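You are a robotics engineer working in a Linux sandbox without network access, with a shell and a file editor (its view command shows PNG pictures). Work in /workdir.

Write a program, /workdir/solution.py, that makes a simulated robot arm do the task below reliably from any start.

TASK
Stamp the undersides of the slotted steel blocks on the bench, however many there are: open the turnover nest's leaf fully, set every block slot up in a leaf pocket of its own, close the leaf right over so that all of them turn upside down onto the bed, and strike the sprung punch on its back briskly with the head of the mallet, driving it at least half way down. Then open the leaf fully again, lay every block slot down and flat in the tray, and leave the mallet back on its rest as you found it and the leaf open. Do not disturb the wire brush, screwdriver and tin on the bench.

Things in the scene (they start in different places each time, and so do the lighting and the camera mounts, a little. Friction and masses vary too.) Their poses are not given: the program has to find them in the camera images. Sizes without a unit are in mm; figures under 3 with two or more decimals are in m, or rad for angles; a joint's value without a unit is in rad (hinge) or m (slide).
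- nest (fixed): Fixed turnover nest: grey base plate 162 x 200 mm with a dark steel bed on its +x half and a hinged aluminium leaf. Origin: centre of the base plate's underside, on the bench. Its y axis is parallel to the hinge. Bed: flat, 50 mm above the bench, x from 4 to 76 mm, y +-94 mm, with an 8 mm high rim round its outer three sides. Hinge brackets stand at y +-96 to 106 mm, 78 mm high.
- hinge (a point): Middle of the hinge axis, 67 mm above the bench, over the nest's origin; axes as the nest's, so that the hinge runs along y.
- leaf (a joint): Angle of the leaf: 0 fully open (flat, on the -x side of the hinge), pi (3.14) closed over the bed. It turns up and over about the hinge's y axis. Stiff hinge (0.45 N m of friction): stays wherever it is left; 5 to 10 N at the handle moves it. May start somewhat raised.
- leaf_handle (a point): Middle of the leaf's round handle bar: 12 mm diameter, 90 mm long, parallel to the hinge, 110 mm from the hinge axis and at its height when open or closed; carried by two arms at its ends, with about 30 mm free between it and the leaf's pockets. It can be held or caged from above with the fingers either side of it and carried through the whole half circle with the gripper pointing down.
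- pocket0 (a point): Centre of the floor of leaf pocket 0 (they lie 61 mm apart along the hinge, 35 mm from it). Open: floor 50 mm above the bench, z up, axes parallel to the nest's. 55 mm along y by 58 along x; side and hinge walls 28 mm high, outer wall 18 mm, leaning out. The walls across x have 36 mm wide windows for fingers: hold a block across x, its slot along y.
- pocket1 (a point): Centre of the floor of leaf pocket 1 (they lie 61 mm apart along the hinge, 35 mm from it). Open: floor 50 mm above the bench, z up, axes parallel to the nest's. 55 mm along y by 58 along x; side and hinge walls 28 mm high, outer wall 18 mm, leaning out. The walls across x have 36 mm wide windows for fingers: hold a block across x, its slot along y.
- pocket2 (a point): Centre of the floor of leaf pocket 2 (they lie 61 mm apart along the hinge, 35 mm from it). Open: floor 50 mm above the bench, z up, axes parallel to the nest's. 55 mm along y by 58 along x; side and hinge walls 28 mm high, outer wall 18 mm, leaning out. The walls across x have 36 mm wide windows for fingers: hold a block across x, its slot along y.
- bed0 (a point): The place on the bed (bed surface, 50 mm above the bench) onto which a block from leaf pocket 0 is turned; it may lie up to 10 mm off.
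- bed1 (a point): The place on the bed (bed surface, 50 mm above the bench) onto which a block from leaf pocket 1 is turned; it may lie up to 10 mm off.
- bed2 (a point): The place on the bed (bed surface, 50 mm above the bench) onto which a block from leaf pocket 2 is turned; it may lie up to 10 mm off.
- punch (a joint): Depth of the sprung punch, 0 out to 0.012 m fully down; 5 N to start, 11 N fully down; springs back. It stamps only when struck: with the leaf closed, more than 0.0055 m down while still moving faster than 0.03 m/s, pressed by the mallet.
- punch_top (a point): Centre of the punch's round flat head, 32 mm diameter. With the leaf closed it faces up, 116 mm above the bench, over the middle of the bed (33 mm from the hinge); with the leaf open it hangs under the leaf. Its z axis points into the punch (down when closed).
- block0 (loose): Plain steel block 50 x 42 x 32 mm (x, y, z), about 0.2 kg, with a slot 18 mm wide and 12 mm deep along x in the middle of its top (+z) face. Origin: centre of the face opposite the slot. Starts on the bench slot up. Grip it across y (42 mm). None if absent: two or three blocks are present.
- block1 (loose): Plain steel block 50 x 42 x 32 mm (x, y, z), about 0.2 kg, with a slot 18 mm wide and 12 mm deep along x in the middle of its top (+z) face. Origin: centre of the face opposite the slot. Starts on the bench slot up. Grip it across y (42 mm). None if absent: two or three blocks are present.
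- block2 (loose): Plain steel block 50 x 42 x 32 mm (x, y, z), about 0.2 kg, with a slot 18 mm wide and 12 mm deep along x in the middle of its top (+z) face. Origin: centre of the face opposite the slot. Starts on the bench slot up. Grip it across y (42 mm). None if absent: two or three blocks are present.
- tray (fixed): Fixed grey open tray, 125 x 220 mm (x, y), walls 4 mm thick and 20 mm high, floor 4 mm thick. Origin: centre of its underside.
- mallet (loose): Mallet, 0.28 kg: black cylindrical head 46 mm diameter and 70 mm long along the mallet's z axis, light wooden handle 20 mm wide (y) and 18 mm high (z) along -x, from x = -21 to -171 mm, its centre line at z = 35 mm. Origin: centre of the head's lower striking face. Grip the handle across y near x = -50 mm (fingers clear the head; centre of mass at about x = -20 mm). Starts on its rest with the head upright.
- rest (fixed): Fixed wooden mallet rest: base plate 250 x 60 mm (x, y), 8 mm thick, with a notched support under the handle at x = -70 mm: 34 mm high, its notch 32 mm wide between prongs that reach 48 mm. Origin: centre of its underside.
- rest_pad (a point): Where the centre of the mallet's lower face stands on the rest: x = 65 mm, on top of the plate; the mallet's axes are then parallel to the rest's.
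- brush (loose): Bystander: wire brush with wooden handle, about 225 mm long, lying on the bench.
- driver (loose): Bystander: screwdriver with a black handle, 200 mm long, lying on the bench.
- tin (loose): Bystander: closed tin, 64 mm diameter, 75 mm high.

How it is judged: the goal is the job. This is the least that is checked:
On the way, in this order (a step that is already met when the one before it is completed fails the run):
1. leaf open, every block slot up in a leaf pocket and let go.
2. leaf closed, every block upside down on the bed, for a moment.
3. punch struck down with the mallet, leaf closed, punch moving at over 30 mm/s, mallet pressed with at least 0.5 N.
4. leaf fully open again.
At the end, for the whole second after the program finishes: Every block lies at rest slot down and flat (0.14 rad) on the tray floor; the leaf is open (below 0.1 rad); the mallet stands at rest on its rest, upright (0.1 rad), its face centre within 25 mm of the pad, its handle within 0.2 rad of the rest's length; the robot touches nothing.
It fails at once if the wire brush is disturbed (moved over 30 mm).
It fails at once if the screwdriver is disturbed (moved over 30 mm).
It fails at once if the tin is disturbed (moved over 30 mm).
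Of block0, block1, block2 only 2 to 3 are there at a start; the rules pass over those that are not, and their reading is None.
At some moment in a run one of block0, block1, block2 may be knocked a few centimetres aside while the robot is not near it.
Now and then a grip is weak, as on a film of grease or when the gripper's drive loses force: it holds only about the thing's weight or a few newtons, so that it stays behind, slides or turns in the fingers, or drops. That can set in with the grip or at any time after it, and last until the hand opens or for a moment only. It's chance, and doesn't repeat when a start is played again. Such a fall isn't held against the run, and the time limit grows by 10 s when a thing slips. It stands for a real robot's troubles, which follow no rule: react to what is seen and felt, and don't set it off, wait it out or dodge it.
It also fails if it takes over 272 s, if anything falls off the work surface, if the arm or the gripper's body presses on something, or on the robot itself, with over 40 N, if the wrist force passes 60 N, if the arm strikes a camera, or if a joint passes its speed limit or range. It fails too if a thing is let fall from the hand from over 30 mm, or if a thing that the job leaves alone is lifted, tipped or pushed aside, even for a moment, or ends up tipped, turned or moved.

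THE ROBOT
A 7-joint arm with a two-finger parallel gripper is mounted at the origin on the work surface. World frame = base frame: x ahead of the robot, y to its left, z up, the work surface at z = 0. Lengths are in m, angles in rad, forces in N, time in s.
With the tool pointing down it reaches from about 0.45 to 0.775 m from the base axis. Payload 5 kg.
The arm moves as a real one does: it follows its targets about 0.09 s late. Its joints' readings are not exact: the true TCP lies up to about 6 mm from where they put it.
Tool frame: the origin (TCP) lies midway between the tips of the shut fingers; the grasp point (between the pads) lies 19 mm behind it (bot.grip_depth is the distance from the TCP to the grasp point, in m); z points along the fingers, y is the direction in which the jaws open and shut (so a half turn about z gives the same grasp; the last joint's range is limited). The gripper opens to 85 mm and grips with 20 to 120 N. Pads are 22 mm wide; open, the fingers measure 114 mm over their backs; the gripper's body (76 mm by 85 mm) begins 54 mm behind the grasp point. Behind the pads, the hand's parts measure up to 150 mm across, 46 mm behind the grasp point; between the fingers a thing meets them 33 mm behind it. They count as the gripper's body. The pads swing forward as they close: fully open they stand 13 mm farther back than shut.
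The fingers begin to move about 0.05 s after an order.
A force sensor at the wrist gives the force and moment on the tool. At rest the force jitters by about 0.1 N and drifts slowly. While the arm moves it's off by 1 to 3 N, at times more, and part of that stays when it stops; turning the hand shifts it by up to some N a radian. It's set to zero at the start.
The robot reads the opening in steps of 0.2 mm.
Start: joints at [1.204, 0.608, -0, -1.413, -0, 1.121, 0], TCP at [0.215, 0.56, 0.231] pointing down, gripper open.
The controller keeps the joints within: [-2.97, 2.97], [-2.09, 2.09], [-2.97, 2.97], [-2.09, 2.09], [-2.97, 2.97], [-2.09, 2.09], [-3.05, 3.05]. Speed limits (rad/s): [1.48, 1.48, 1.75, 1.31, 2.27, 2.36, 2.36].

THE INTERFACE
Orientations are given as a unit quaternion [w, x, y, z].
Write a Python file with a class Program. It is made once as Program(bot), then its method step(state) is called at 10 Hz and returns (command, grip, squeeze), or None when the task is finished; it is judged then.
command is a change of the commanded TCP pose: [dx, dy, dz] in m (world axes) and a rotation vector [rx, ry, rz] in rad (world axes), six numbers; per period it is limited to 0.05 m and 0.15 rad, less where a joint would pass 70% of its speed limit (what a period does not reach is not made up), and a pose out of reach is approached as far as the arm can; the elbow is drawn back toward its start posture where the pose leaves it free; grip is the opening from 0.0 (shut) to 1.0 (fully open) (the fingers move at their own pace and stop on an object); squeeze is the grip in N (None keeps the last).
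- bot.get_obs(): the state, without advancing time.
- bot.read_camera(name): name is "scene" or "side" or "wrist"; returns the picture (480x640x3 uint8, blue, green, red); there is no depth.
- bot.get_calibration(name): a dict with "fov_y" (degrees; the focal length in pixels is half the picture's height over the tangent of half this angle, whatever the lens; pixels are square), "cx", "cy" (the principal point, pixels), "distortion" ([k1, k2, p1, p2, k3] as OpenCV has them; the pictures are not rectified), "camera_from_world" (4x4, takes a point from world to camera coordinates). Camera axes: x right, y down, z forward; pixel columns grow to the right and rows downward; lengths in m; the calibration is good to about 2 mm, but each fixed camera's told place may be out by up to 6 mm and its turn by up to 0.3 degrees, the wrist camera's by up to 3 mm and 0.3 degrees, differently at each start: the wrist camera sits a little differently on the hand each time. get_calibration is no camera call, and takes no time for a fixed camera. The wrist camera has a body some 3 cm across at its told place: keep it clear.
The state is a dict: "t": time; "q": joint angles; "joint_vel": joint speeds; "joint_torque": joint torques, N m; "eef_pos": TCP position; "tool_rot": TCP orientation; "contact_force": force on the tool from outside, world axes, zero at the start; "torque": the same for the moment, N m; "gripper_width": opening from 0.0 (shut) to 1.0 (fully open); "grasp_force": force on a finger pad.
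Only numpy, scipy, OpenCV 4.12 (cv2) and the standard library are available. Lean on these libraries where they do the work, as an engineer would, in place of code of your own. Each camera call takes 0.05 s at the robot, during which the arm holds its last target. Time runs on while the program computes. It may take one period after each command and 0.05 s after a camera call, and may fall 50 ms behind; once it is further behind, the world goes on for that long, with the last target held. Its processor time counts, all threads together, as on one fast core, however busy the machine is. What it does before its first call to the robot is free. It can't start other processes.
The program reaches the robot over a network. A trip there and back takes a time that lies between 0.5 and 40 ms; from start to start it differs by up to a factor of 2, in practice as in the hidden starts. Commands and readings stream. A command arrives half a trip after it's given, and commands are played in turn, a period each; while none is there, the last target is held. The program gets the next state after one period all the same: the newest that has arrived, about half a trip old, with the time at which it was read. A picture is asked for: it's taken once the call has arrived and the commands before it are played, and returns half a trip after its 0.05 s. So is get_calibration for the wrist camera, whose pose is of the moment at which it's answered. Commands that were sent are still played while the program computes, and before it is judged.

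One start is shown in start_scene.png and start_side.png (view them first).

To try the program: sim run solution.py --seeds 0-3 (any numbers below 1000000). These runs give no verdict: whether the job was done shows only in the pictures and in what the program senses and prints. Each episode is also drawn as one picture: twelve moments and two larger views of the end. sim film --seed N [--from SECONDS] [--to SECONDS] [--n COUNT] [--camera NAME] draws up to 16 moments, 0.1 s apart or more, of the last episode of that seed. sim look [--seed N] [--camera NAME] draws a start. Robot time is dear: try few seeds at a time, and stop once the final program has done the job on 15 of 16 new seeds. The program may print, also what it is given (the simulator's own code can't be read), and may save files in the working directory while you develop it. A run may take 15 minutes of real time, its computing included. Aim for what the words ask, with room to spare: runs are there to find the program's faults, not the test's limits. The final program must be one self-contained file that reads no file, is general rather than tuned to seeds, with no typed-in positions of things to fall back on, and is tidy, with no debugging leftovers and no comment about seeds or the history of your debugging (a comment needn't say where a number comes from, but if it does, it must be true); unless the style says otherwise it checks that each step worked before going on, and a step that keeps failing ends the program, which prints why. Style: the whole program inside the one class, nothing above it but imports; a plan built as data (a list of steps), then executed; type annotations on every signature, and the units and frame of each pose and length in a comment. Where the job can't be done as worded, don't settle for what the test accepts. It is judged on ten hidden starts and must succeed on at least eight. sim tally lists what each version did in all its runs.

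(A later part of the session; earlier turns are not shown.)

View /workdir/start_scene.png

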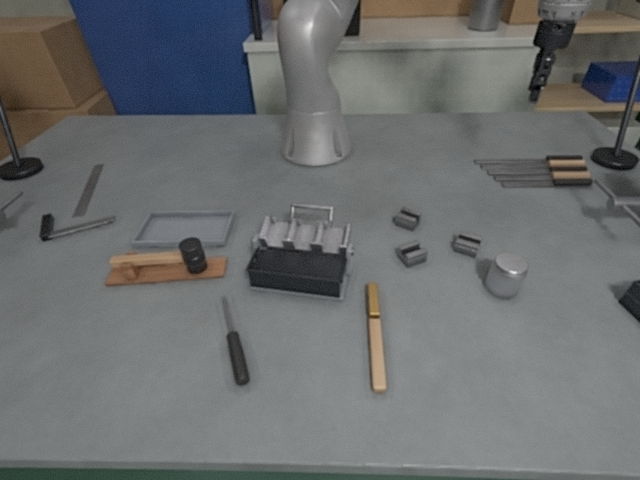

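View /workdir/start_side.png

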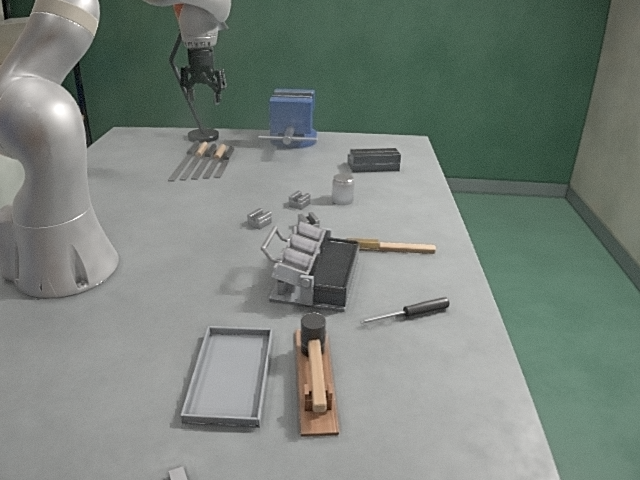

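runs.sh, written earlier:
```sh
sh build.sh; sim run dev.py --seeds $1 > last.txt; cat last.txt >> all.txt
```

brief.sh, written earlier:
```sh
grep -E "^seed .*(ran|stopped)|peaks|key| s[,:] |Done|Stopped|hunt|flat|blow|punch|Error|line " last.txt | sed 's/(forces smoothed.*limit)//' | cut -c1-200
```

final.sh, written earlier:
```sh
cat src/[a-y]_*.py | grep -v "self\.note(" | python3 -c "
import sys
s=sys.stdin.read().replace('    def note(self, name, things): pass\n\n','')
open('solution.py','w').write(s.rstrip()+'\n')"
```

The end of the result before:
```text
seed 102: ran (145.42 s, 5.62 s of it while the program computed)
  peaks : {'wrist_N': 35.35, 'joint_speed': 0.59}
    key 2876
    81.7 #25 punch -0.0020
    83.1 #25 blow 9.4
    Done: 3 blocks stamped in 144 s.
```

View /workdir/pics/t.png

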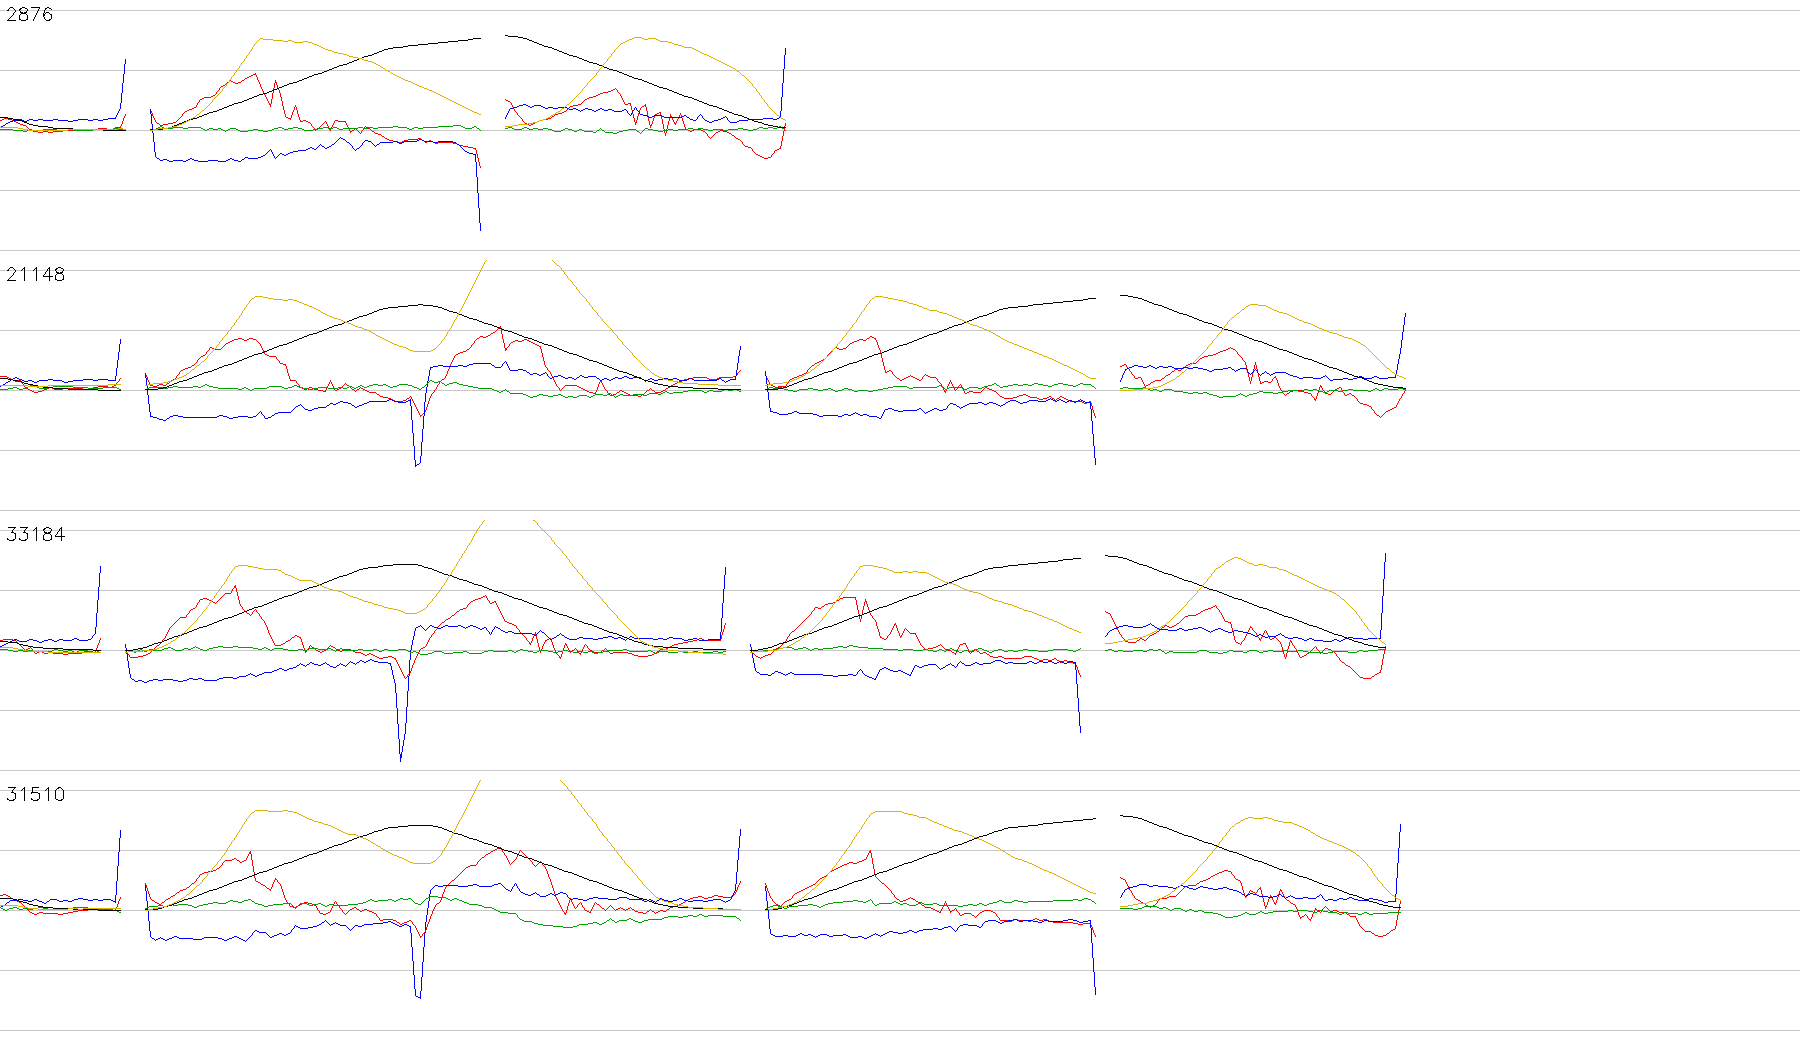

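```bash
cd /workdir; cat > /tmp/e.py <<'E'
import sys; sys.path.insert(0,'/workdir')
from ed import *
sub('e_task.py','''            stride = min(stride + 0.015, most)
''','''            binding = np.interp(abs(inward), (16, 28), (0.06, 0.012))  # slower if the bar binds
            stride = min(stride + 0.015, most, binding)
''')
E
python3 /tmp/e.py; python3 ev.py $(ls data | grep -o "r_[0-9]*" | cut -c3-); grep -hE " s, '" all.txt final.txt | sed 's/.* s, //' | sed 's/block [0-9]/block/' | sort | uniq -c | sort -rn; cat inject*.txt
```

```text
21148 ['weak at 119.4 (+0.2) w41 g8']
27778 ['weak at 29.8 (+1.9) w18 g0']
2876 []
31510 []
33184 []
42018 []
4722 []
49496 []
50916 []
57205 ['weak at 141.4 (+0.2) w41 g12']
59950 ['weak at 78.6 (+0.2) w41 g6']
68646 ['weak at 24.8 (+2.2) w41 g0', 'weak at 53.5 (+1.8) w41 g0']
7561 ['weak at 105.1 (+0.0) w20 g24']
76896 ['weak at 25.8 (+2.3) w41 g0', 'weak at 55.3 (+2.1) w41 g0', 'weak at 106.1 (+2.4) w41 g0']
78248 ['weak at 30.2 (+1.9) w18 g0']
79648 []
89482 ['weak at 135.6 (+0.2) w41 g5']
94259 ['weak at 49.7 (+0.3) w41 g12']
      7 'set block in its pocket': the thing slipped out of the fingers.
      6 'strike the punch': it can't be found.
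      6 'lay block in the tray': the grip doesn't hold.
      5 'set block in its pocket': the grip doesn't hold.
      5 'open the leaf again': the hand ran into something.
      4 'set block in its pocket': the hand ran into something.
      4 'block is still in the tray': it can't be found.
      3 'strike the punch': the grip doesn't hold.
      2 'strike the punch': the thing slipped out of the fingers.
      2 'strike the punch': the punch pushed back with only 7.0 N.
      2 'strike the punch': the punch pushed back with only 6.7 N.
      2 'lay block in the tray': the thing slipped out of the fingers.
      1 'strike the punch': the punch pushed back with only 6.9 N.
      1 'strike the punch': the punch pushed back with only 6.5 N.
      1 'strike the punch': the punch pushed back with only 6.4 N.
      1 'set block in its pocket': there is no room for the fingers.
      1 'set block in its pocket': the fingers shut to 0 mm, not to 50 mm.
      1 'open the leaf again': the leaf stands at 3.13 rad.
      1 'close the leaf': the hand ran into something.
up=lambda s: s.target[2,3]>0.14
INJECT=[lambda s,l,t: up(s) and l[1]>-0.19+0.06*(s.key%2), lambda s,l,t: up(s) and s.state['t']>62 and l[1]>-0.004 and s.state['contact_force'][2]>0]
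KEEP=lambda n: 'mallet' in n or 'punch' in n or n=='close the leaf'
```

```bash
cd /workdir; cat > inject.txt <<'E'
INJECT=[lambda s,l,t: s.turned and s.held_width>0.03 and s.target[2,3]>0.1 and s.target[1,3]<-0.13-0.02*(s.key==50916)]
KEEP=lambda n: not ('mallet' in n or 'punch' in n)
E
sh runs.sh 10-11; mv inject.txt inject_tray.txt; sh brief.sh
```

```text
seed 10: ran (144.0 s, 8.9 s of it while the program computed)
  peaks : {'wrist_N': 36.17, 'joint_speed': 0.58}
    key 79648
    36 s, 'set block 1 in its pocket': the grip doesn't hold.
    66 s: the leaf met a block; moving the blocks back.
    106.1 s: INJECT at [ 0.001 -0.108  0.118]
    107 s, 'lay block 0 in the tray': the thing slipped out of the fingers.
    110.9 #26 hunt | [541.4, -147.5, 15.5] y-1.15 up[0.0, 0.0, -1.0] a0.000 s0.59 | [560.1, -66.3, 65.6] y1.42 up[0.0, 0.0, -1.0] a0.000 s0.41 | [542.2, -149.0, 17.0] y-1.14 up a0.000 s0.34
    110.9 #26 hunt tilted | [540.7, -147.5, 16.4] y1.99 up[-0.0, -0.04, -1.0] a0.000 s0.71 | [540.7, -147.5, 16.5] y1.99 up[-0.0, -0.04, -1.0] a0.000 s0.71 | [540.7, -147.5, 16.4] y1.99 up[-0.0, -0.04
    Done: 2 blocks stamped in 142 s.
seed 11: ran (176.16 s, 7.08 s of it while the program computed)
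  peaks : {'wrist_N': 36.56, 'joint_speed': 0.54}
    key 50916
    49.4 #18 hunt | [532.0, 371.3, 18.5] y-1.37 up a0.000 s0.63 | [531.8, 371.4, 18.6] y1.77 up[0.0, 0.0, -1.0] a0.000 s0.53 | [520.0, 371.3, 17.6] y-1.37 up a0.000 s0.37
    82 s: the leaf met a block; moving the blocks back.
    127.0 s: INJECT at [ 0.016 -0.143  0.118]
    127 s, 'lay block 0 in the tray': the thing slipped out of the fingers.
    131.7 #33 hunt | [534.5, -166.0, 17.1] y-1.17 up[0.0, 0.0, -1.0] a0.000 s0.70 | [534.6, -166.1, 17.1] y-1.17 up a0.000 s0.39 | [615.2, -191.3, 12.8] y-3.07 up[0.0, 0.0, -1.0] a0.000 s0.30
    Done: 3 blocks stamped in 175 s.
```

```bash
cd /workdir; sh final.sh; md5sum solution.py; mv final.txt final0.txt; for s in 200-203 204-207; do sim run solution.py --seeds $s | tee -a final.txt | sed 's/(forces smoothed.*limit)//' | grep -v "drawn\|printed"; done; python3 ends.py 200 201 202 203 204 205 206 207
```

View /workdir/pics/ends.png

```text
76d1002e72476ec292a40e81e0db3386  solution.py
seed 200: ran (182.44 s, 5.84 s of it while the program computed)
  peaks : {'wrist_N': 32.12, 'joint_speed': 0.57}
    74 s: the leaf met a block; moving the blocks back.
    151 s, 'lay block 1 in the tray': the grip doesn't hold.
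    Done: 3 blocks stamped in 181 s.
seed 201: stopped at 131.40 s: the force at the wrist passed 60 N (131.4 s, 5.04 s of it while the program computed)
  peaks : {'wrist_N': 70.63, 'joint_speed': 0.59}
    60 s: the leaf met a block; moving the blocks back.
    131 s, 'lay block 1 in the tray': the hand ran into something.
seed 202: ran (175.35 s, 5.85 s of it while the program computed)
  peaks : {'wrist_N': 36.64, 'joint_speed': 0.56}
    73 s: the leaf met a block; moving the blocks back.
    Done: 3 blocks stamped in 174 s.
seed 203: ran (175.03 s, 5.99 s of it while the program computed)
  peaks : {'wrist_N': 33.99, 'joint_speed': 0.59}
    74 s: the leaf met a block; moving the blocks back.
    Done: 3 blocks stamped in 174 s.
4 run
seed 204: ran (151.4 s, 5.04 s of it while the program computed)
  peaks : {'wrist_N': 33.42, 'joint_speed': 0.6}
    60 s: the leaf met a block; moving the blocks back.
    90 s, 'strike the punch': the grip doesn't hold.
    Done: 2 blocks stamped in 150 s.
seed 205: ran (32.21 s, 3.79 s of it while the program computed)
  peaks : {'wrist_N': 36.16, 'joint_speed': 0.57}
    13 s, 'open the leaf': the hand ran into something.
    19 s, 'open the leaf': the hand ran into something.
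    24 s, 'open the leaf': the hand ran into something.
    30 s, 'open the leaf': the hand ran into something.
    Stopped: 'open the leaf' failed 4 times; last, the hand ran into something.
seed 206: ran (143.92 s, 5.0 s of it while the program computed)
  peaks : {'wrist_N': 35.88, 'joint_speed': 0.58}
    61 s: the leaf met a block; moving the blocks back.
    Done: 2 blocks stamped in 143 s.
seed 207: ran (31.28 s, 3.61 s of it while the program computed)
  peaks : {'wrist_N': 31.85, 'joint_speed': 0.54}
    13 s, 'open the leaf': the hand ran into something.
    18 s, 'open the leaf': the hand ran into something.
    24 s, 'open the leaf': the hand ran into something.
    29 s, 'open the leaf': the hand ran into something.
    Stopped: 'open the leaf' failed 4 times; last, the hand ran into something.
4 run
```

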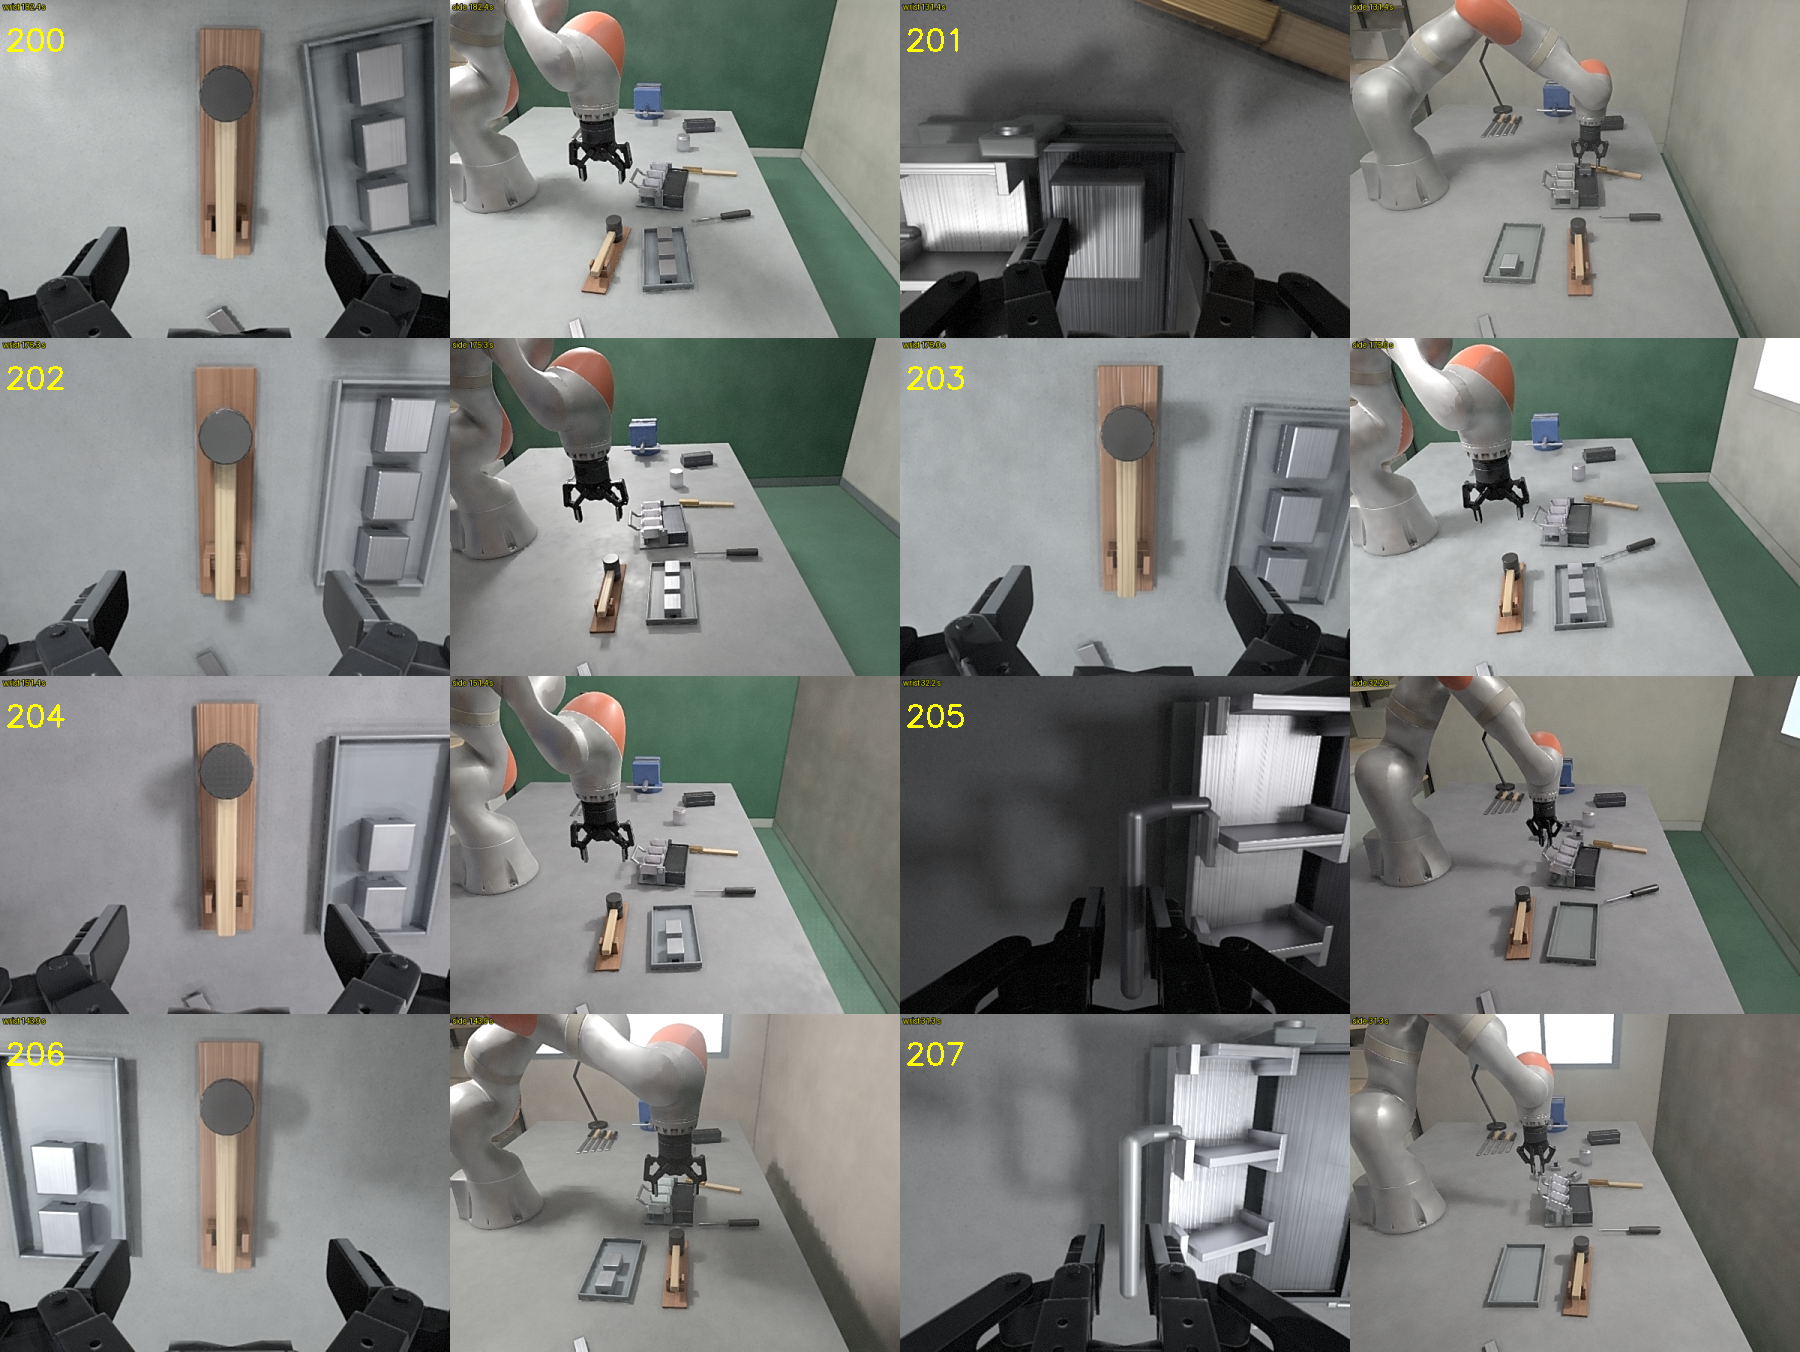

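```bash
cd /workdir; sh runs.sh 201,205,207; grep -E "seed|key|nest|Done|Stopp| s, |block \||pads" last.txt | cut -c1-200; cat lg.py
```

```text
seed 201: stopped at 128.65 s: the force at the wrist passed 60 N (128.65 s, 4.69 s of it while the program computed)
    key 72336
    1.7 #0 pads | [569.6, 341.1, 350.9] y1.57 up[-0.0, 0.0, -1.0] a0.000 s0.83
    6.0 #4 block | [588.5, 256.4, 16.0] y1.07 up a0.000 s0.72 | [440.7, 247.3, 16.0] y1.15 up a0.000 s0.54 | [579.0, 262.5, 16.0] y1.07 up a0.000 s0.40
    10.2 #5 nest | [594.5, 17.1, 2.3] y0.03 up a0.403 s0.53
    18.5 #6 nest | [594.6, 17.2, 2.0] y0.03 up a0.010 s0.64
    20.3 #7 block | [602.5, 229.1, 18.3] y1.05 up a0.000 s0.76
    30.8 #10 block | [559.1, 17.2, 68.0] y1.59 up a0.000 s0.79 | [502.5, 32.1, 68.0] y1.60 up a0.000 s0.43
    32.5 #11 block | [440.7, 247.1, 18.3] y1.14 up a0.000 s0.66
    42.8 #14 block | [558.5, 17.4, 68.0] y1.59 up a0.000 s0.84 | [557.8, 77.7, 68.0] y1.59 up a0.000 s0.80
    43.7 #15 block | [558.4, 77.5, 68.0] y1.59 up a0.000 s0.79 | [559.2, 17.2, 68.0] y1.59 up a0.000 s0.79
    60.9 #16 block | [642.9, 82.3, 68.0] y1.62 up[0.0, 0.0, -1.0] a0.000 s0.78 | [644.0, 20.3, 68.0] y1.68 up[0.0, 0.0, -1.0] a0.000 s0.65 | [555.8, 25.3, 68.0] y1.59 up[0.0, 0.0, -1.0] a0.000 s0.51
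    66.2 #17 block | [642.5, 81.1, 68.0] y1.62 up[0.0, 0.0, -1.0] a0.000 s0.77 | [632.1, 18.6, 68.0] y1.59 up[0.0, 0.0, -1.0] a0.000 s0.53
    82.6 #18 nest | [593.6, 17.4, 2.9] y0.03 up a3.132 s0.66
    112.1 #25 nest | [594.6, 17.1, 1.8] y0.03 up a0.012 s0.65
    113.3 #26 block | [631.5, 80.3, 68.0] y1.59 up[0.0, 0.0, -1.0] a0.000 s0.74 | [632.9, 18.5, 68.0] y1.60 up[0.0, 0.0, -1.0] a0.000 s0.49 | [625.4, -30.9, 68.0] y1.59 up[0.0, 0.0, -1.0] a0.000 s0.47
    124.6 #29 block | [416.4, -364.3, 22.3] y0.02 up[0.0, 0.0, -1.0] a0.000 s0.52 | [478.1, -361.4, 22.3] y1.57 up[0.0, 0.0, -1.0] a0.000 s0.49
    127.2 #30 block | [644.1, 79.4, 68.0] y1.60 up[0.0, 0.0, -1.0] a0.000 s0.49 | [622.8, 31.4, 68.0] y1.60 up[0.0, 0.0, -1.0] a0.000 s0.47
    129 s, 'lay block 1 in the tray': the hand ran into something.
seed 205: ran (32.33 s, 3.82 s of it while the program computed)
    key 64037
    1.7 #0 pads | [571.5, 340.0, 345.2] y1.57 up[-0.0, 0.0, -1.0] a0.000 s0.50
    6.1 #4 block | [510.5, 387.7, 16.0] y1.42 up a0.000 s0.71 | [586.3, 269.9, 16.0] y1.51 up a0.000 s0.57 | [420.0, 258.1, 16.0] y1.49 up a0.000 s0.47
    10.5 #5 nest | [591.2, 3.9, -1.1] y-0.13 up a0.393 s0.42
    13 s, 'open the leaf': the hand ran into something.
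    15.9 #6 nest | [591.0, 3.8, -1.1] y-0.13 up a0.386 s0.44
    19 s, 'open the leaf': the hand ran into something.
    21.3 #7 nest | [590.9, 3.9, -1.1] y-0.13 up a0.070 s0.45
    24 s, 'open the leaf': the hand ran into something.
    27.1 #8 nest | [591.0, 3.8, -1.1] y-0.14 up a0.070 s0.44
    30 s, 'open the leaf': the hand ran into something.
    Stopped: 'open the leaf' failed 4 times; last, the hand ran into something.
seed 207: ran (31.41 s, 3.73 s of it while the program computed)
    key 88462
    1.7 #0 pads | [571.3, 340.0, 343.6] y1.57 up[-0.0, 0.0, -1.0] a0.000 s0.52
    5.8 #4 block | [496.0, 362.0, 16.0] y1.68 up a0.000 s0.52 | [585.3, 258.3, 16.0] y0.92 up a0.000 s0.42 | [432.6, 270.0, 16.0] y1.78 up a0.000 s0.39
    10.1 #5 nest | [565.3, 18.9, 9.8] y0.02 up a0.492 s0.62
    13 s, 'open the leaf': the hand ran into something.
    15.5 #6 nest | [565.3, 19.0, 9.9] y0.02 up a0.488 s0.64
    18 s, 'open the leaf': the hand ran into something.
    20.9 #7 nest | [565.3, 18.9, 9.8] y0.02 up a0.485 s0.63
    24 s, 'open the leaf': the hand ran into something.
    26.3 #8 nest | [565.3, 19.0, 9.9] y0.02 up a0.484 s0.64
    29 s, 'open the leaf': the hand ran into something.
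    Stopped: 'open the leaf' failed 4 times; last, the hand ran into something.
seed 201 drawn, picture: /workdir/pics/film_51_201.png
seed 205 drawn, picture: /workdir/pics/film_51_205.png
seed 207 drawn, picture: /workdir/pics/film_51_207.png
import pickle,sys,numpy as np
np.set_printoptions(precision=1,suppress=True,linewidth=200)
shots,log,notes=pickle.load(open(f'data/r_{sys.argv[1]}.pkl','rb'))
for st,T,o,sq,h in log:
    if float(sys.argv[2])<=st['t']<=float(sys.argv[3]): print(f"{st['t']:.2f}",st['eef_pos']*1e3,T[:3,3]*1e3,'F',st['contact_force'],'M',st['torque']*100,f"w{st['gripper_width']*85:.1f} g{st['grasp_force']:.1f}")
```

```bash
cd /workdir; cat off.py ov.py; python3 ov.py 72336 26,29,30; cp pics/t.png pics/t2.png; grep -h "#0 pads" all.txt | sort -u | cut -c1-100
```

View /workdir/pics/t2.png

```text
import pickle,cv2,numpy as np,glob,time
from scipy.spatial.transform import Rotation as Ro
from dataclasses import replace
np.set_printoptions(precision=4,suppress=True,linewidth=200)
cv2.setNumThreads(1)
ns={}
src=''.join(open(f).read() for f in sorted(glob.glob('src/[a-y]_*.py')))
open('/tmp/sol_off.py','w').write(src)
import sys; sys.path.insert(0,'/tmp'); from sol_off import Program
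def mk():
    P=Program.__new__(Program); P.mount_error=np.zeros(3); P.models=P.make_models(); return P
def tool(st):
    T=np.eye(4);T[:3,:3]=Ro.from_quat(st['tool_rot'],scalar_first=True).as_matrix();T[:3,3]=st['eef_pos'];return T
def view(P,s): return P.make_view(s[1],s[2],tool(s[3]),s[3]['gripper_width']*.085)
def draw(P,v,things,sc=2,others=()):
    im=cv2.resize(np.clip(v.image*(0.75+.25*v.clear[...,None]),0,255).astype(np.uint8),None,fx=sc,fy=sc,interpolation=cv2.INTER_CUBIC)
    for t in things:
        _,px,n,_=P.visible_edges(t,v,others); s=P.edge_support(v,px,n)
        for p,q in zip(px,s): cv2.circle(im,tuple(np.round(((p+.5)*sc-.5)*16).astype(int)),18,(0,255,0) if q>.4 else (0,0,255),-1,cv2.LINE_AA,4)
    return im
from off import *
key=sys.argv[1]; idx=[int(i) for i in sys.argv[2].split(',')]; sc=float(sys.argv[3]) if len(sys.argv)>3 else 1.5
shots,log,notes=pickle.load(open(f'data/r_{key}.pkl','rb')); P=mk(); ims=[]
for i in idx:
    P.mount_error=shots[i][4]; v=view(P,shots[i])
    th=[P.Thing(P.models[t[0][3][0]],t[0][0],t[0][1]) for k,n,t in notes if k==i and t and t[0][3]]
    im=draw(P,v,th,sc); cv2.putText(im,f'{i} t={shots[i][3]["t"]:.1f}',(10,30),0,1,(0,255,255),2); ims.append(im)
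n=2 if sc>1 else 3
while len(ims)%n: ims.append(0*ims[0])
cv2.imwrite('pics/t.png',np.vstack([np.hstack(ims[i:i+n]) for i in range(0,len(ims),n)]))
    1.7 #0 pads | [568.3, 340.3, 352.5] y1.57 up[-0.0, 0.0, -1.0] a0.000 s0.83
    1.7 #0 pads | [568.5, 339.7, 350.7] y1.57 up[-0.0, 0.0, -1.0] a0.000 s0.82
    1.7 #0 pads | [569.2, 340.7, 352.6] y1.57 up[-0.0, 0.0, -1.0] a0.000 s0.81
    1.7 #0 pads | [569.5, 341.4, 352.4] y1.57 up[-0.0, 0.0, -1.0] a0.000 s0.85
    1.7 #0 pads | [569.6, 341.1, 350.9] y1.57 up[-0.0, 0.0, -1.0] a0.000 s0.83
    1.7 #0 pads | [569.9, 342.6, 349.2] y1.57 up[-0.0, 0.0, -1.0] a0.000 s0.84
    1.7 #0 pads | [570.1, 342.5, 353.6] y1.57 up[-0.0, 0.0, -1.0] a0.000 s0.82
    1.7 #0 pads | [570.4, 341.6, 352.9] y1.57 up[-0.0, 0.0, -1.0] a0.000 s0.86
    1.7 #0 pads | [570.4, 341.9, 349.2] y1.57 up[-0.0, 0.0, -1.0] a0.000 s0.78
    1.7 #0 pads | [570.4, 342.4, 352.6] y1.57 up[-0.0, 0.0, -1.0] a0.000 s0.87
    1.7 #0 pads | [570.5, 340.9, 354.3] y1.57 up[-0.0, 0.0, -1.0] a0.000 s0.82
    1.7 #0 pads | [570.5, 341.6, 353.0] y1.57 up[-0.0, 0.0, -1.0] a0.000 s0.82
    1.7 #0 pads | [570.7, 339.2, 351.1] y1.57 up[-0.0, 0.0, -1.0] a0.000 s0.78
    1.7 #0 pads | [570.7, 340.3, 350.9] y1.57 up[-0.0, 0.0, -1.0] a0.000 s0.85
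    1.7 #0 pads | [570.9, 343.3, 350.5] y1.57 up[-0.0, 0.0, -1.0] a0.000 s0.84
    1.7 #0 pads | [571.0, 339.1, 350.8] y1.57 up[-0.0, 0.0, -1.0] a0.000 s0.89
    1.7 #0 pads | [571.3, 340.0, 343.6] y1.57 up[-0.0, 0.0, -1.0] a0.000 s0.52
    1.7 #0 pads | [571.3, 341.5, 354.1] y1.57 up[-0.0, 0.0, -1.0] a0.000 s0.85
    1.7 #0 pads | [571.5, 340.0, 345.2] y1.57 up[-0.0, 0.0, -1.0] a0.000 s0.50
    1.7 #0 pads | [571.5, 341.4, 352.4] y1.57 up[-0.0, 0.0, -1.0] a0.000 s0.82
    1.7 #0 pads | [571.8, 341.3, 353.3] y1.57 up[-0.0, 0.0, -1.0] a0.000 s0.86
```

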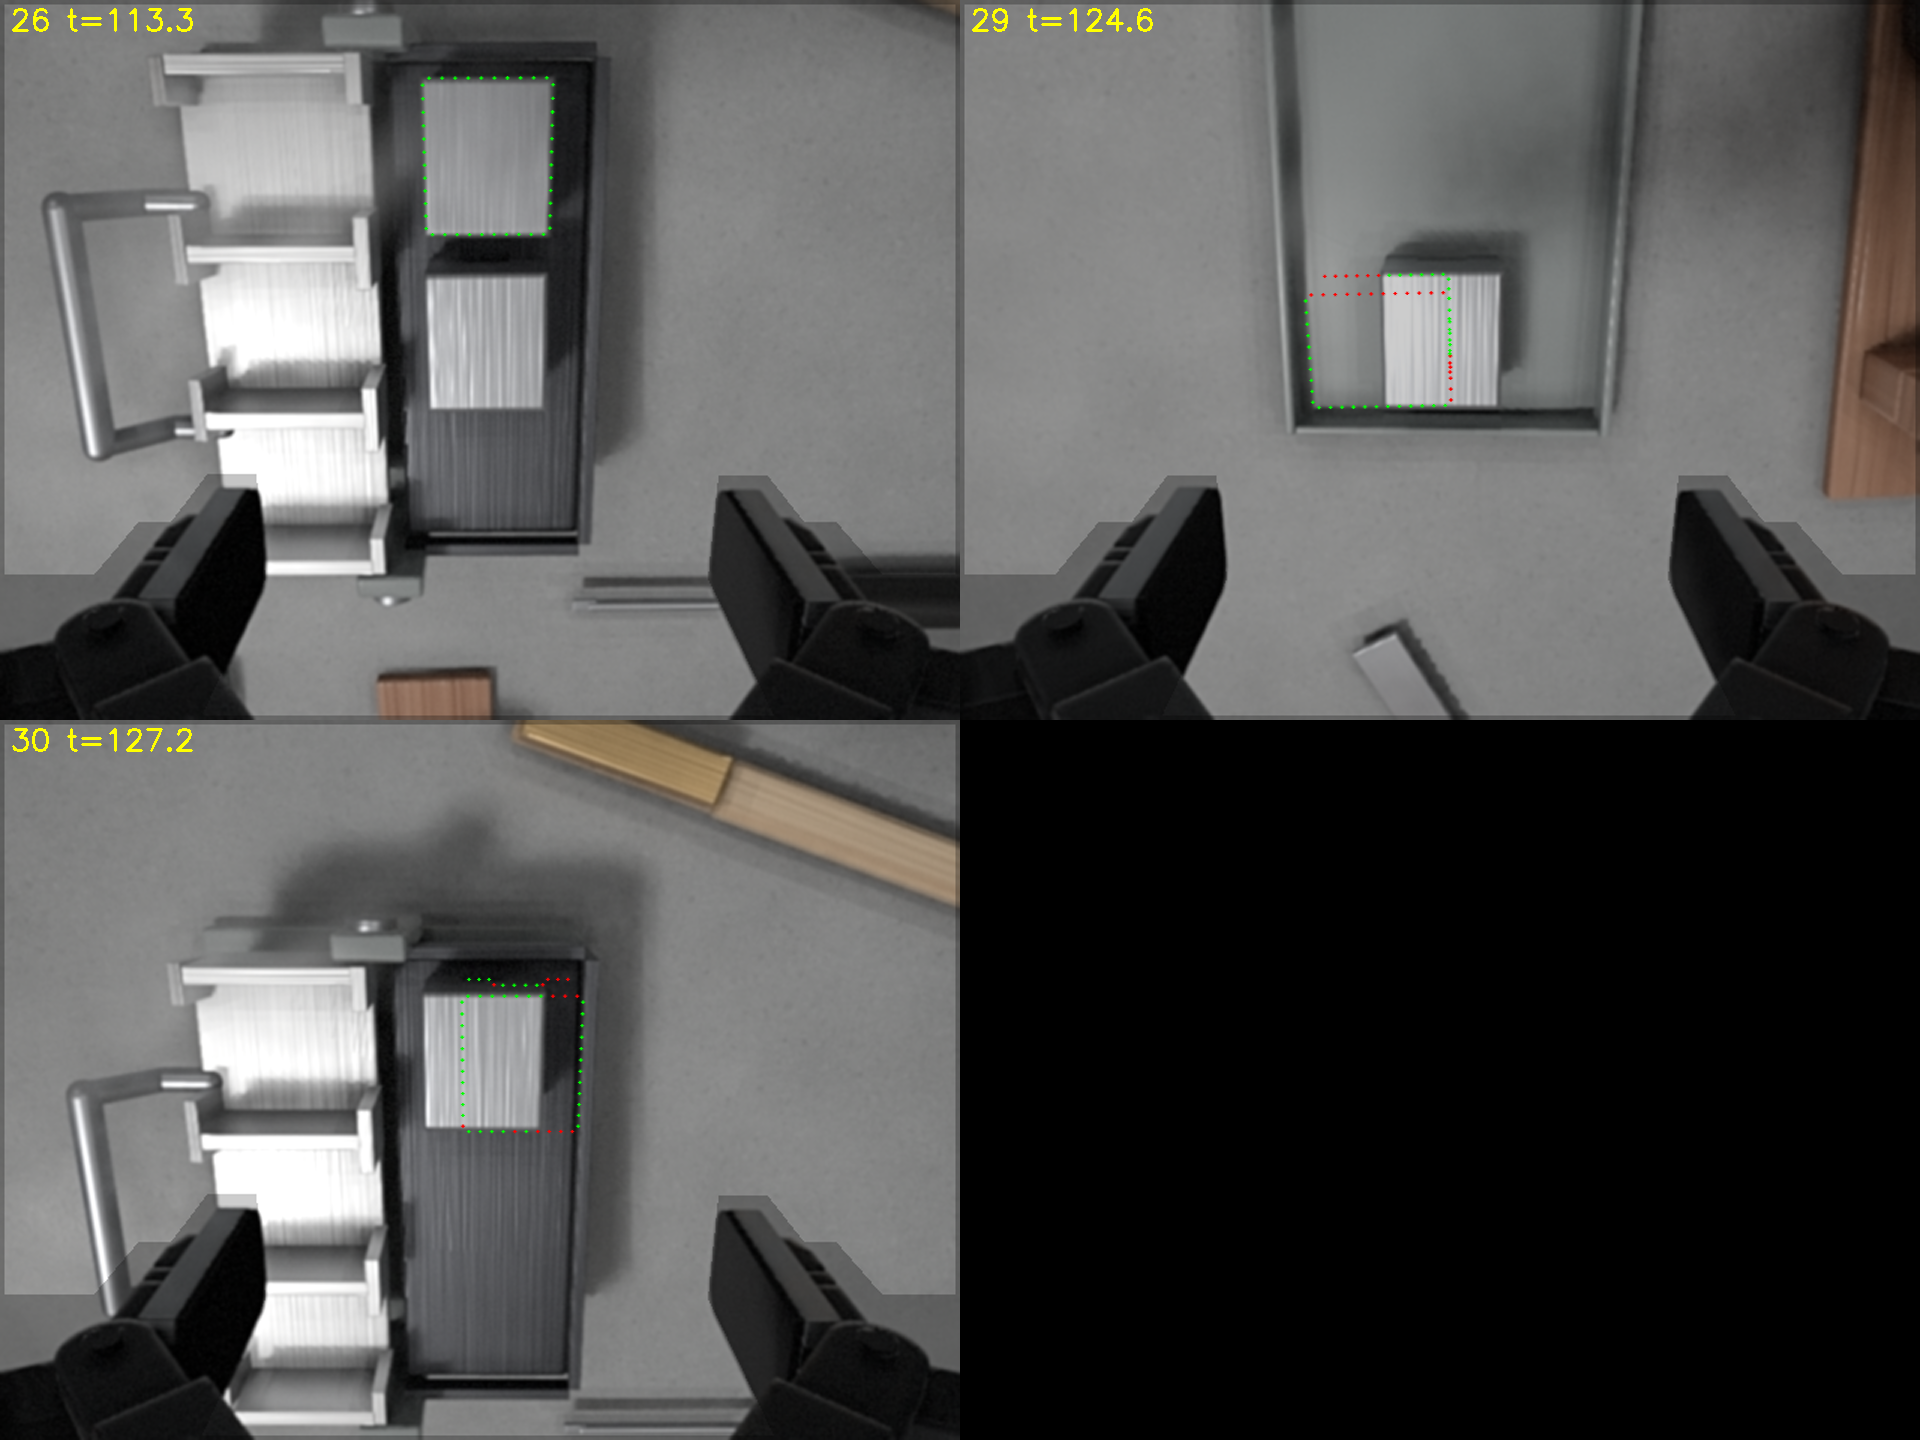

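```bash
cd /workdir; cat > t7.py <<'E'
from off import *
import itertools
ims=[]
for f in sorted(glob.glob('data/r_*.pkl')):
    shots,log,notes=pickle.load(open(f,'rb')); P=mk(); s=shots[0]; v=view(P,s); T=tool(s[3]); v=v._replace(clear=np.ones_like(v.clear))
    sp=(0.003,0.003,0.003,0,0,0,0)
    old=P.fit(P.Thing(P.models['pads'],T),[v],sp,(16,10,6,3,2))
    t=time.time()
    fits=P.ranked([P.fit(P.Thing(P.models['pads'],T@P.frame(o)),[v],sp,(8,5,3,2)) for o in itertools.product((-.002,0,.002),repeat=3)])
    e=lambda a:np.round((np.linalg.inv(T)@a.pose)[:3,3]*1e3,1)
    print(f[7:-4],e(old),round(old.score,2),'|',e(fits[0]),round(fits[0].score,2),sum(np.abs(e(a)-e(fits[0])).max()<.5 for a in fits),round(time.time()-t,2))
    if old.score<.6: ims.append(np.hstack([draw(P,v,[a],1.5)[400:] for a in (old,fits[0])]))
cv2.imwrite('pics/t.png',np.vstack(ims))
E
python3 t7.py
```

View /workdir/pics/t.png

```text
21148 [ 2.5  0.4 -2.7] 0.87 | [ 2.5  0.4 -2.7] 0.87 12 0.21
27778 [ 2.5  0.1 -3.7] 0.82 | [ 2.5  0.1 -3.7] 0.82 12 0.17
2876 [ 2.6 -0.1  0.7] 0.84 | [ 2.6 -0.1  0.7] 0.84 11 0.18
31510 [ 0.9  0.5 -4.4] 0.82 | [ 0.9  0.5 -4.4] 0.82 13 0.19
33184 [ 0.4  0.8 -1. ] 0.85 | [ 0.4  0.8 -1. ] 0.85 18 0.19
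42018 [-0.7  0.7 -1.2] 0.78 | [-0.8  0.7 -1.8] 0.82 4 0.19
4722 [ 1.7  0.5 -3.1] 0.82 | [ 1.7  0.5 -3.1] 0.82 12 0.17
49496 [ 0.8 -0.8 -2.7] 0.81 | [ 0.8 -0.8 -2.7] 0.81 17 0.18
50916 [-0.9  1.  -0.9] 0.89 | [-0.9  1.  -0.9] 0.89 15 0.18
57205 [ 1.6  0.4 -3. ] 0.86 | [ 1.6  0.4 -3. ] 0.86 12 0.18
59950 [ 3.4  0.9 -0.6] 0.84 | [ 3.4  0.9 -0.6] 0.84 6 0.18
64037 [0.  1.5 4.7] 0.5 | [ 3.9 -1.3 -2.9] 0.82 6 0.18
68646 [ 1.4 -0.5 -2.5] 0.85 | [ 1.4 -0.5 -2.5] 0.85 15 0.17
72336 [ 1.2 -0.4 -0.9] 0.83 | [ 1.2 -0.4 -0.9] 0.83 15 0.16
7561 [ 0.3 -1.7 -2.5] 0.83 | [ 0.3 -1.7 -2.6] 0.83 13 0.17
76896 [ 1.4  1.5 -2.5] 0.82 | [ 1.4  1.5 -2.8] 0.84 15 0.17
78248 [ 1.4  1.8 -3.4] 0.86 | [ 1.4  1.8 -3.4] 0.86 15 0.17
79648 [-0.2 -1.5 -0.8] 0.82 | [-0.2 -1.5 -0.8] 0.82 16 0.17
88462 [0.1 1.3 6.3] 0.52 | [ 3.9 -1.5 -1.9] 0.82 6 0.18
89482 [2.  0.4 0.7] 0.78 | [2.  0.4 0.7] 0.78 12 0.18
94259 [ 1.5  1.3 -4.2] 0.85 | [ 1.5  1.3 -4.2] 0.84 14 0.18
```

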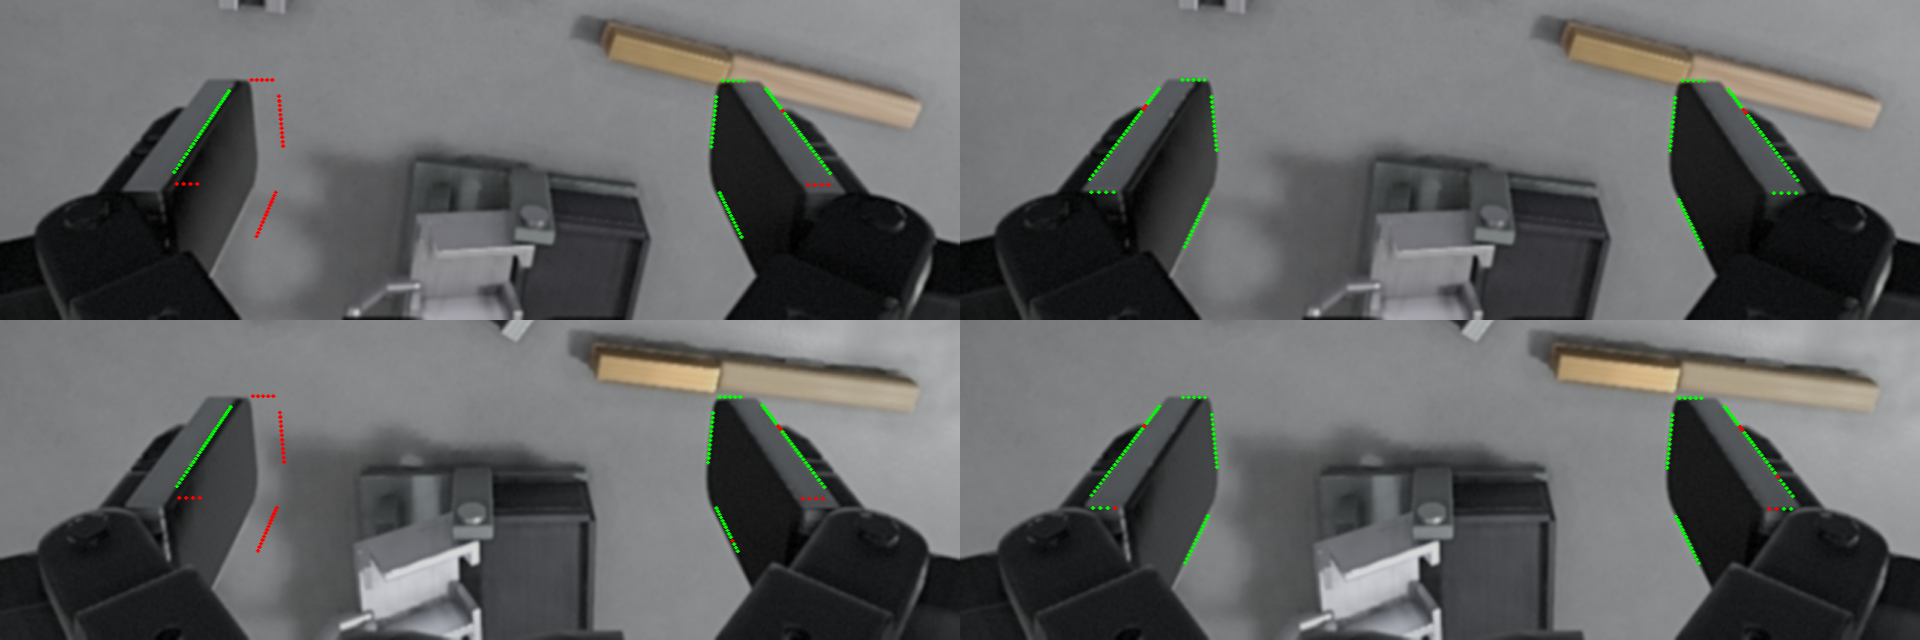

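```bash
cd /workdir; cat > /tmp/e.py <<'E'
import sys; sys.path.insert(0,'/workdir')
from ed import *
between('e_task.py','''        view, tool = self.look(), self.tool()
        pads = self.fit(self.Thing(self.models["pads"], tool),''','''        self.note("pads"''','''        view, tool = self.look(), self.tool()
        view = view._replace(clear=np.ones_like(view.clear))
        starts = itertools.product((-0.003, 0, 0.003), repeat=3)  # tool frame, m
        pads = self.ranked([self.fit(self.Thing(self.models["pads"], tool @ self.frame(start)),
                                     [view], (0.003, 0.003, 0.003, 0, 0, 0, 0), (8, 5, 3, 2))
                            for start in starts])[0]
''')
sub('e_task.py','pads.score > 0.5:','pads.score > 0.65:')
E
cat ed.py; python3 /tmp/e.py; grep -n -A16 "def calibrate_mount" src/e_task.py
sed -i 's/(-.002,0,.002)/(-.003,0,.003)/' t7.py; python3 t7.py | cut -d'|' -f2 | tr '\n' ';'
cat > cases.py <<'E'
from off import *
cases=[]
for f in sorted(glob.glob('data/r_*.pkl')):
    key=f[7:-4]
    if key in('64037','88462'): continue
    shots,log,notes=pickle.load(open(f,'rb')); nest=tray=None
    for k,n,t in notes:
        if n=='nest': nest=t[0]
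        if n=='tray': tray=t[0]
        if n=='block' and k>4 and t:
            cases.append(dict(key=key,k=k,shot=shots[k],nest=nest,tray=tray,old=t))
pickle.dump(cases,open('data/cases.pk','wb')); print(len(cases),sum(c['old'][0][0][2,2]<0 for c in cases))
E
python3 cases.py
```

```text
def sub(f,a,b):
    f='/workdir/src/'+f; s=open(f).read(); assert a in s,(f,a); open(f,'w').write(s.replace(a,b))
def between(f,a,b,new):
    f='/workdir/src/'+f; s=open(f).read(); i=s.index(a); j=s.index(b,i) if b else len(s); open(f,'w').write(s[:i]+new+s[j:])
122:    def calibrate_mount(self) -> None:
123-        """Corrects the camera's place on the hand from where it sees the fully open pads."""
124-        view, tool = self.look(), self.tool()
125-        view = view._replace(clear=np.ones_like(view.clear))
126-        starts = itertools.product((-0.003, 0, 0.003), repeat=3)  # tool frame, m
127-        pads = self.ranked([self.fit(self.Thing(self.models["pads"], tool @ self.frame(start)),
128-                                     [view], (0.003, 0.003, 0.003, 0, 0, 0, 0), (8, 5, 3, 2))
129-                            for start in starts])[0]
130-        self.note("pads", [pads])
131-        if pads.score > 0.65:
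132-            self.mount_error = self.mount_error + self.apply(np.linalg.inv(tool), pads.pose[:3, 3])
133-
134-    def find_free_spot(self, views: Sequence[View]) -> np.ndarray:
135-        """The place within easy reach that is farthest from any edge; world x, y in m."""
136-        corner, size = np.array([0.3, -0.5]), np.array([220, 400])  # world, m; cells
137-        busy = self.plan_field(views, corner, size, 0.0).max(0) > 0.5
138-        busy = cv2.blur(busy.astype(np.float32), (5, 5)) > 0.25
 [ 2.5  0.4 -2.7] 0.88 6 0.18; [ 2.5  0.1 -3.7] 0.82 6 0.21; [ 2.6 -0.1  0.7] 0.84 6 0.18; [ 0.9  0.5 -4.4] 0.82 5 0.17; [ 0.4  0.7 -1. ] 0.85 8 0.17; [-0.8  0.7 -1.8] 0.82 3 0.17; [ 1.7  0.5 -3.1] 0.82 5 0.17; [ 0.8 -0.8 -2.7] 0.81 8 0.17; [-0.9  1.  -0.9] 0.89 7 0.17; [ 1.6  0.4 -3. ] 0.86 5 0.17; [ 3.4  0.9 -0.6] 0.84 5 0.17; [ 3.9 -1.3 -2.9] 0.82 6 0.17; [ 1.4 -0.5 -2.5] 0.85 6 0.17; [ 1.2 -0.4 -0.9] 0.83 6 0.17; [ 0.3 -1.7 -2.6] 0.83 7 0.16; [ 1.4  1.5 -2.8] 0.84 10 0.16; [ 1.4  1.8 -3.4] 0.86 9 0.17; [-0.3 -1.5 -0.8] 0.82 5 0.17; [ 3.8 -1.5 -1.9] 0.82 6 0.17; [2.  0.4 0.7] 0.78 6 0.18; [ 1.5  1.3 -4.2] 0.85 8 0.18;224 115
```

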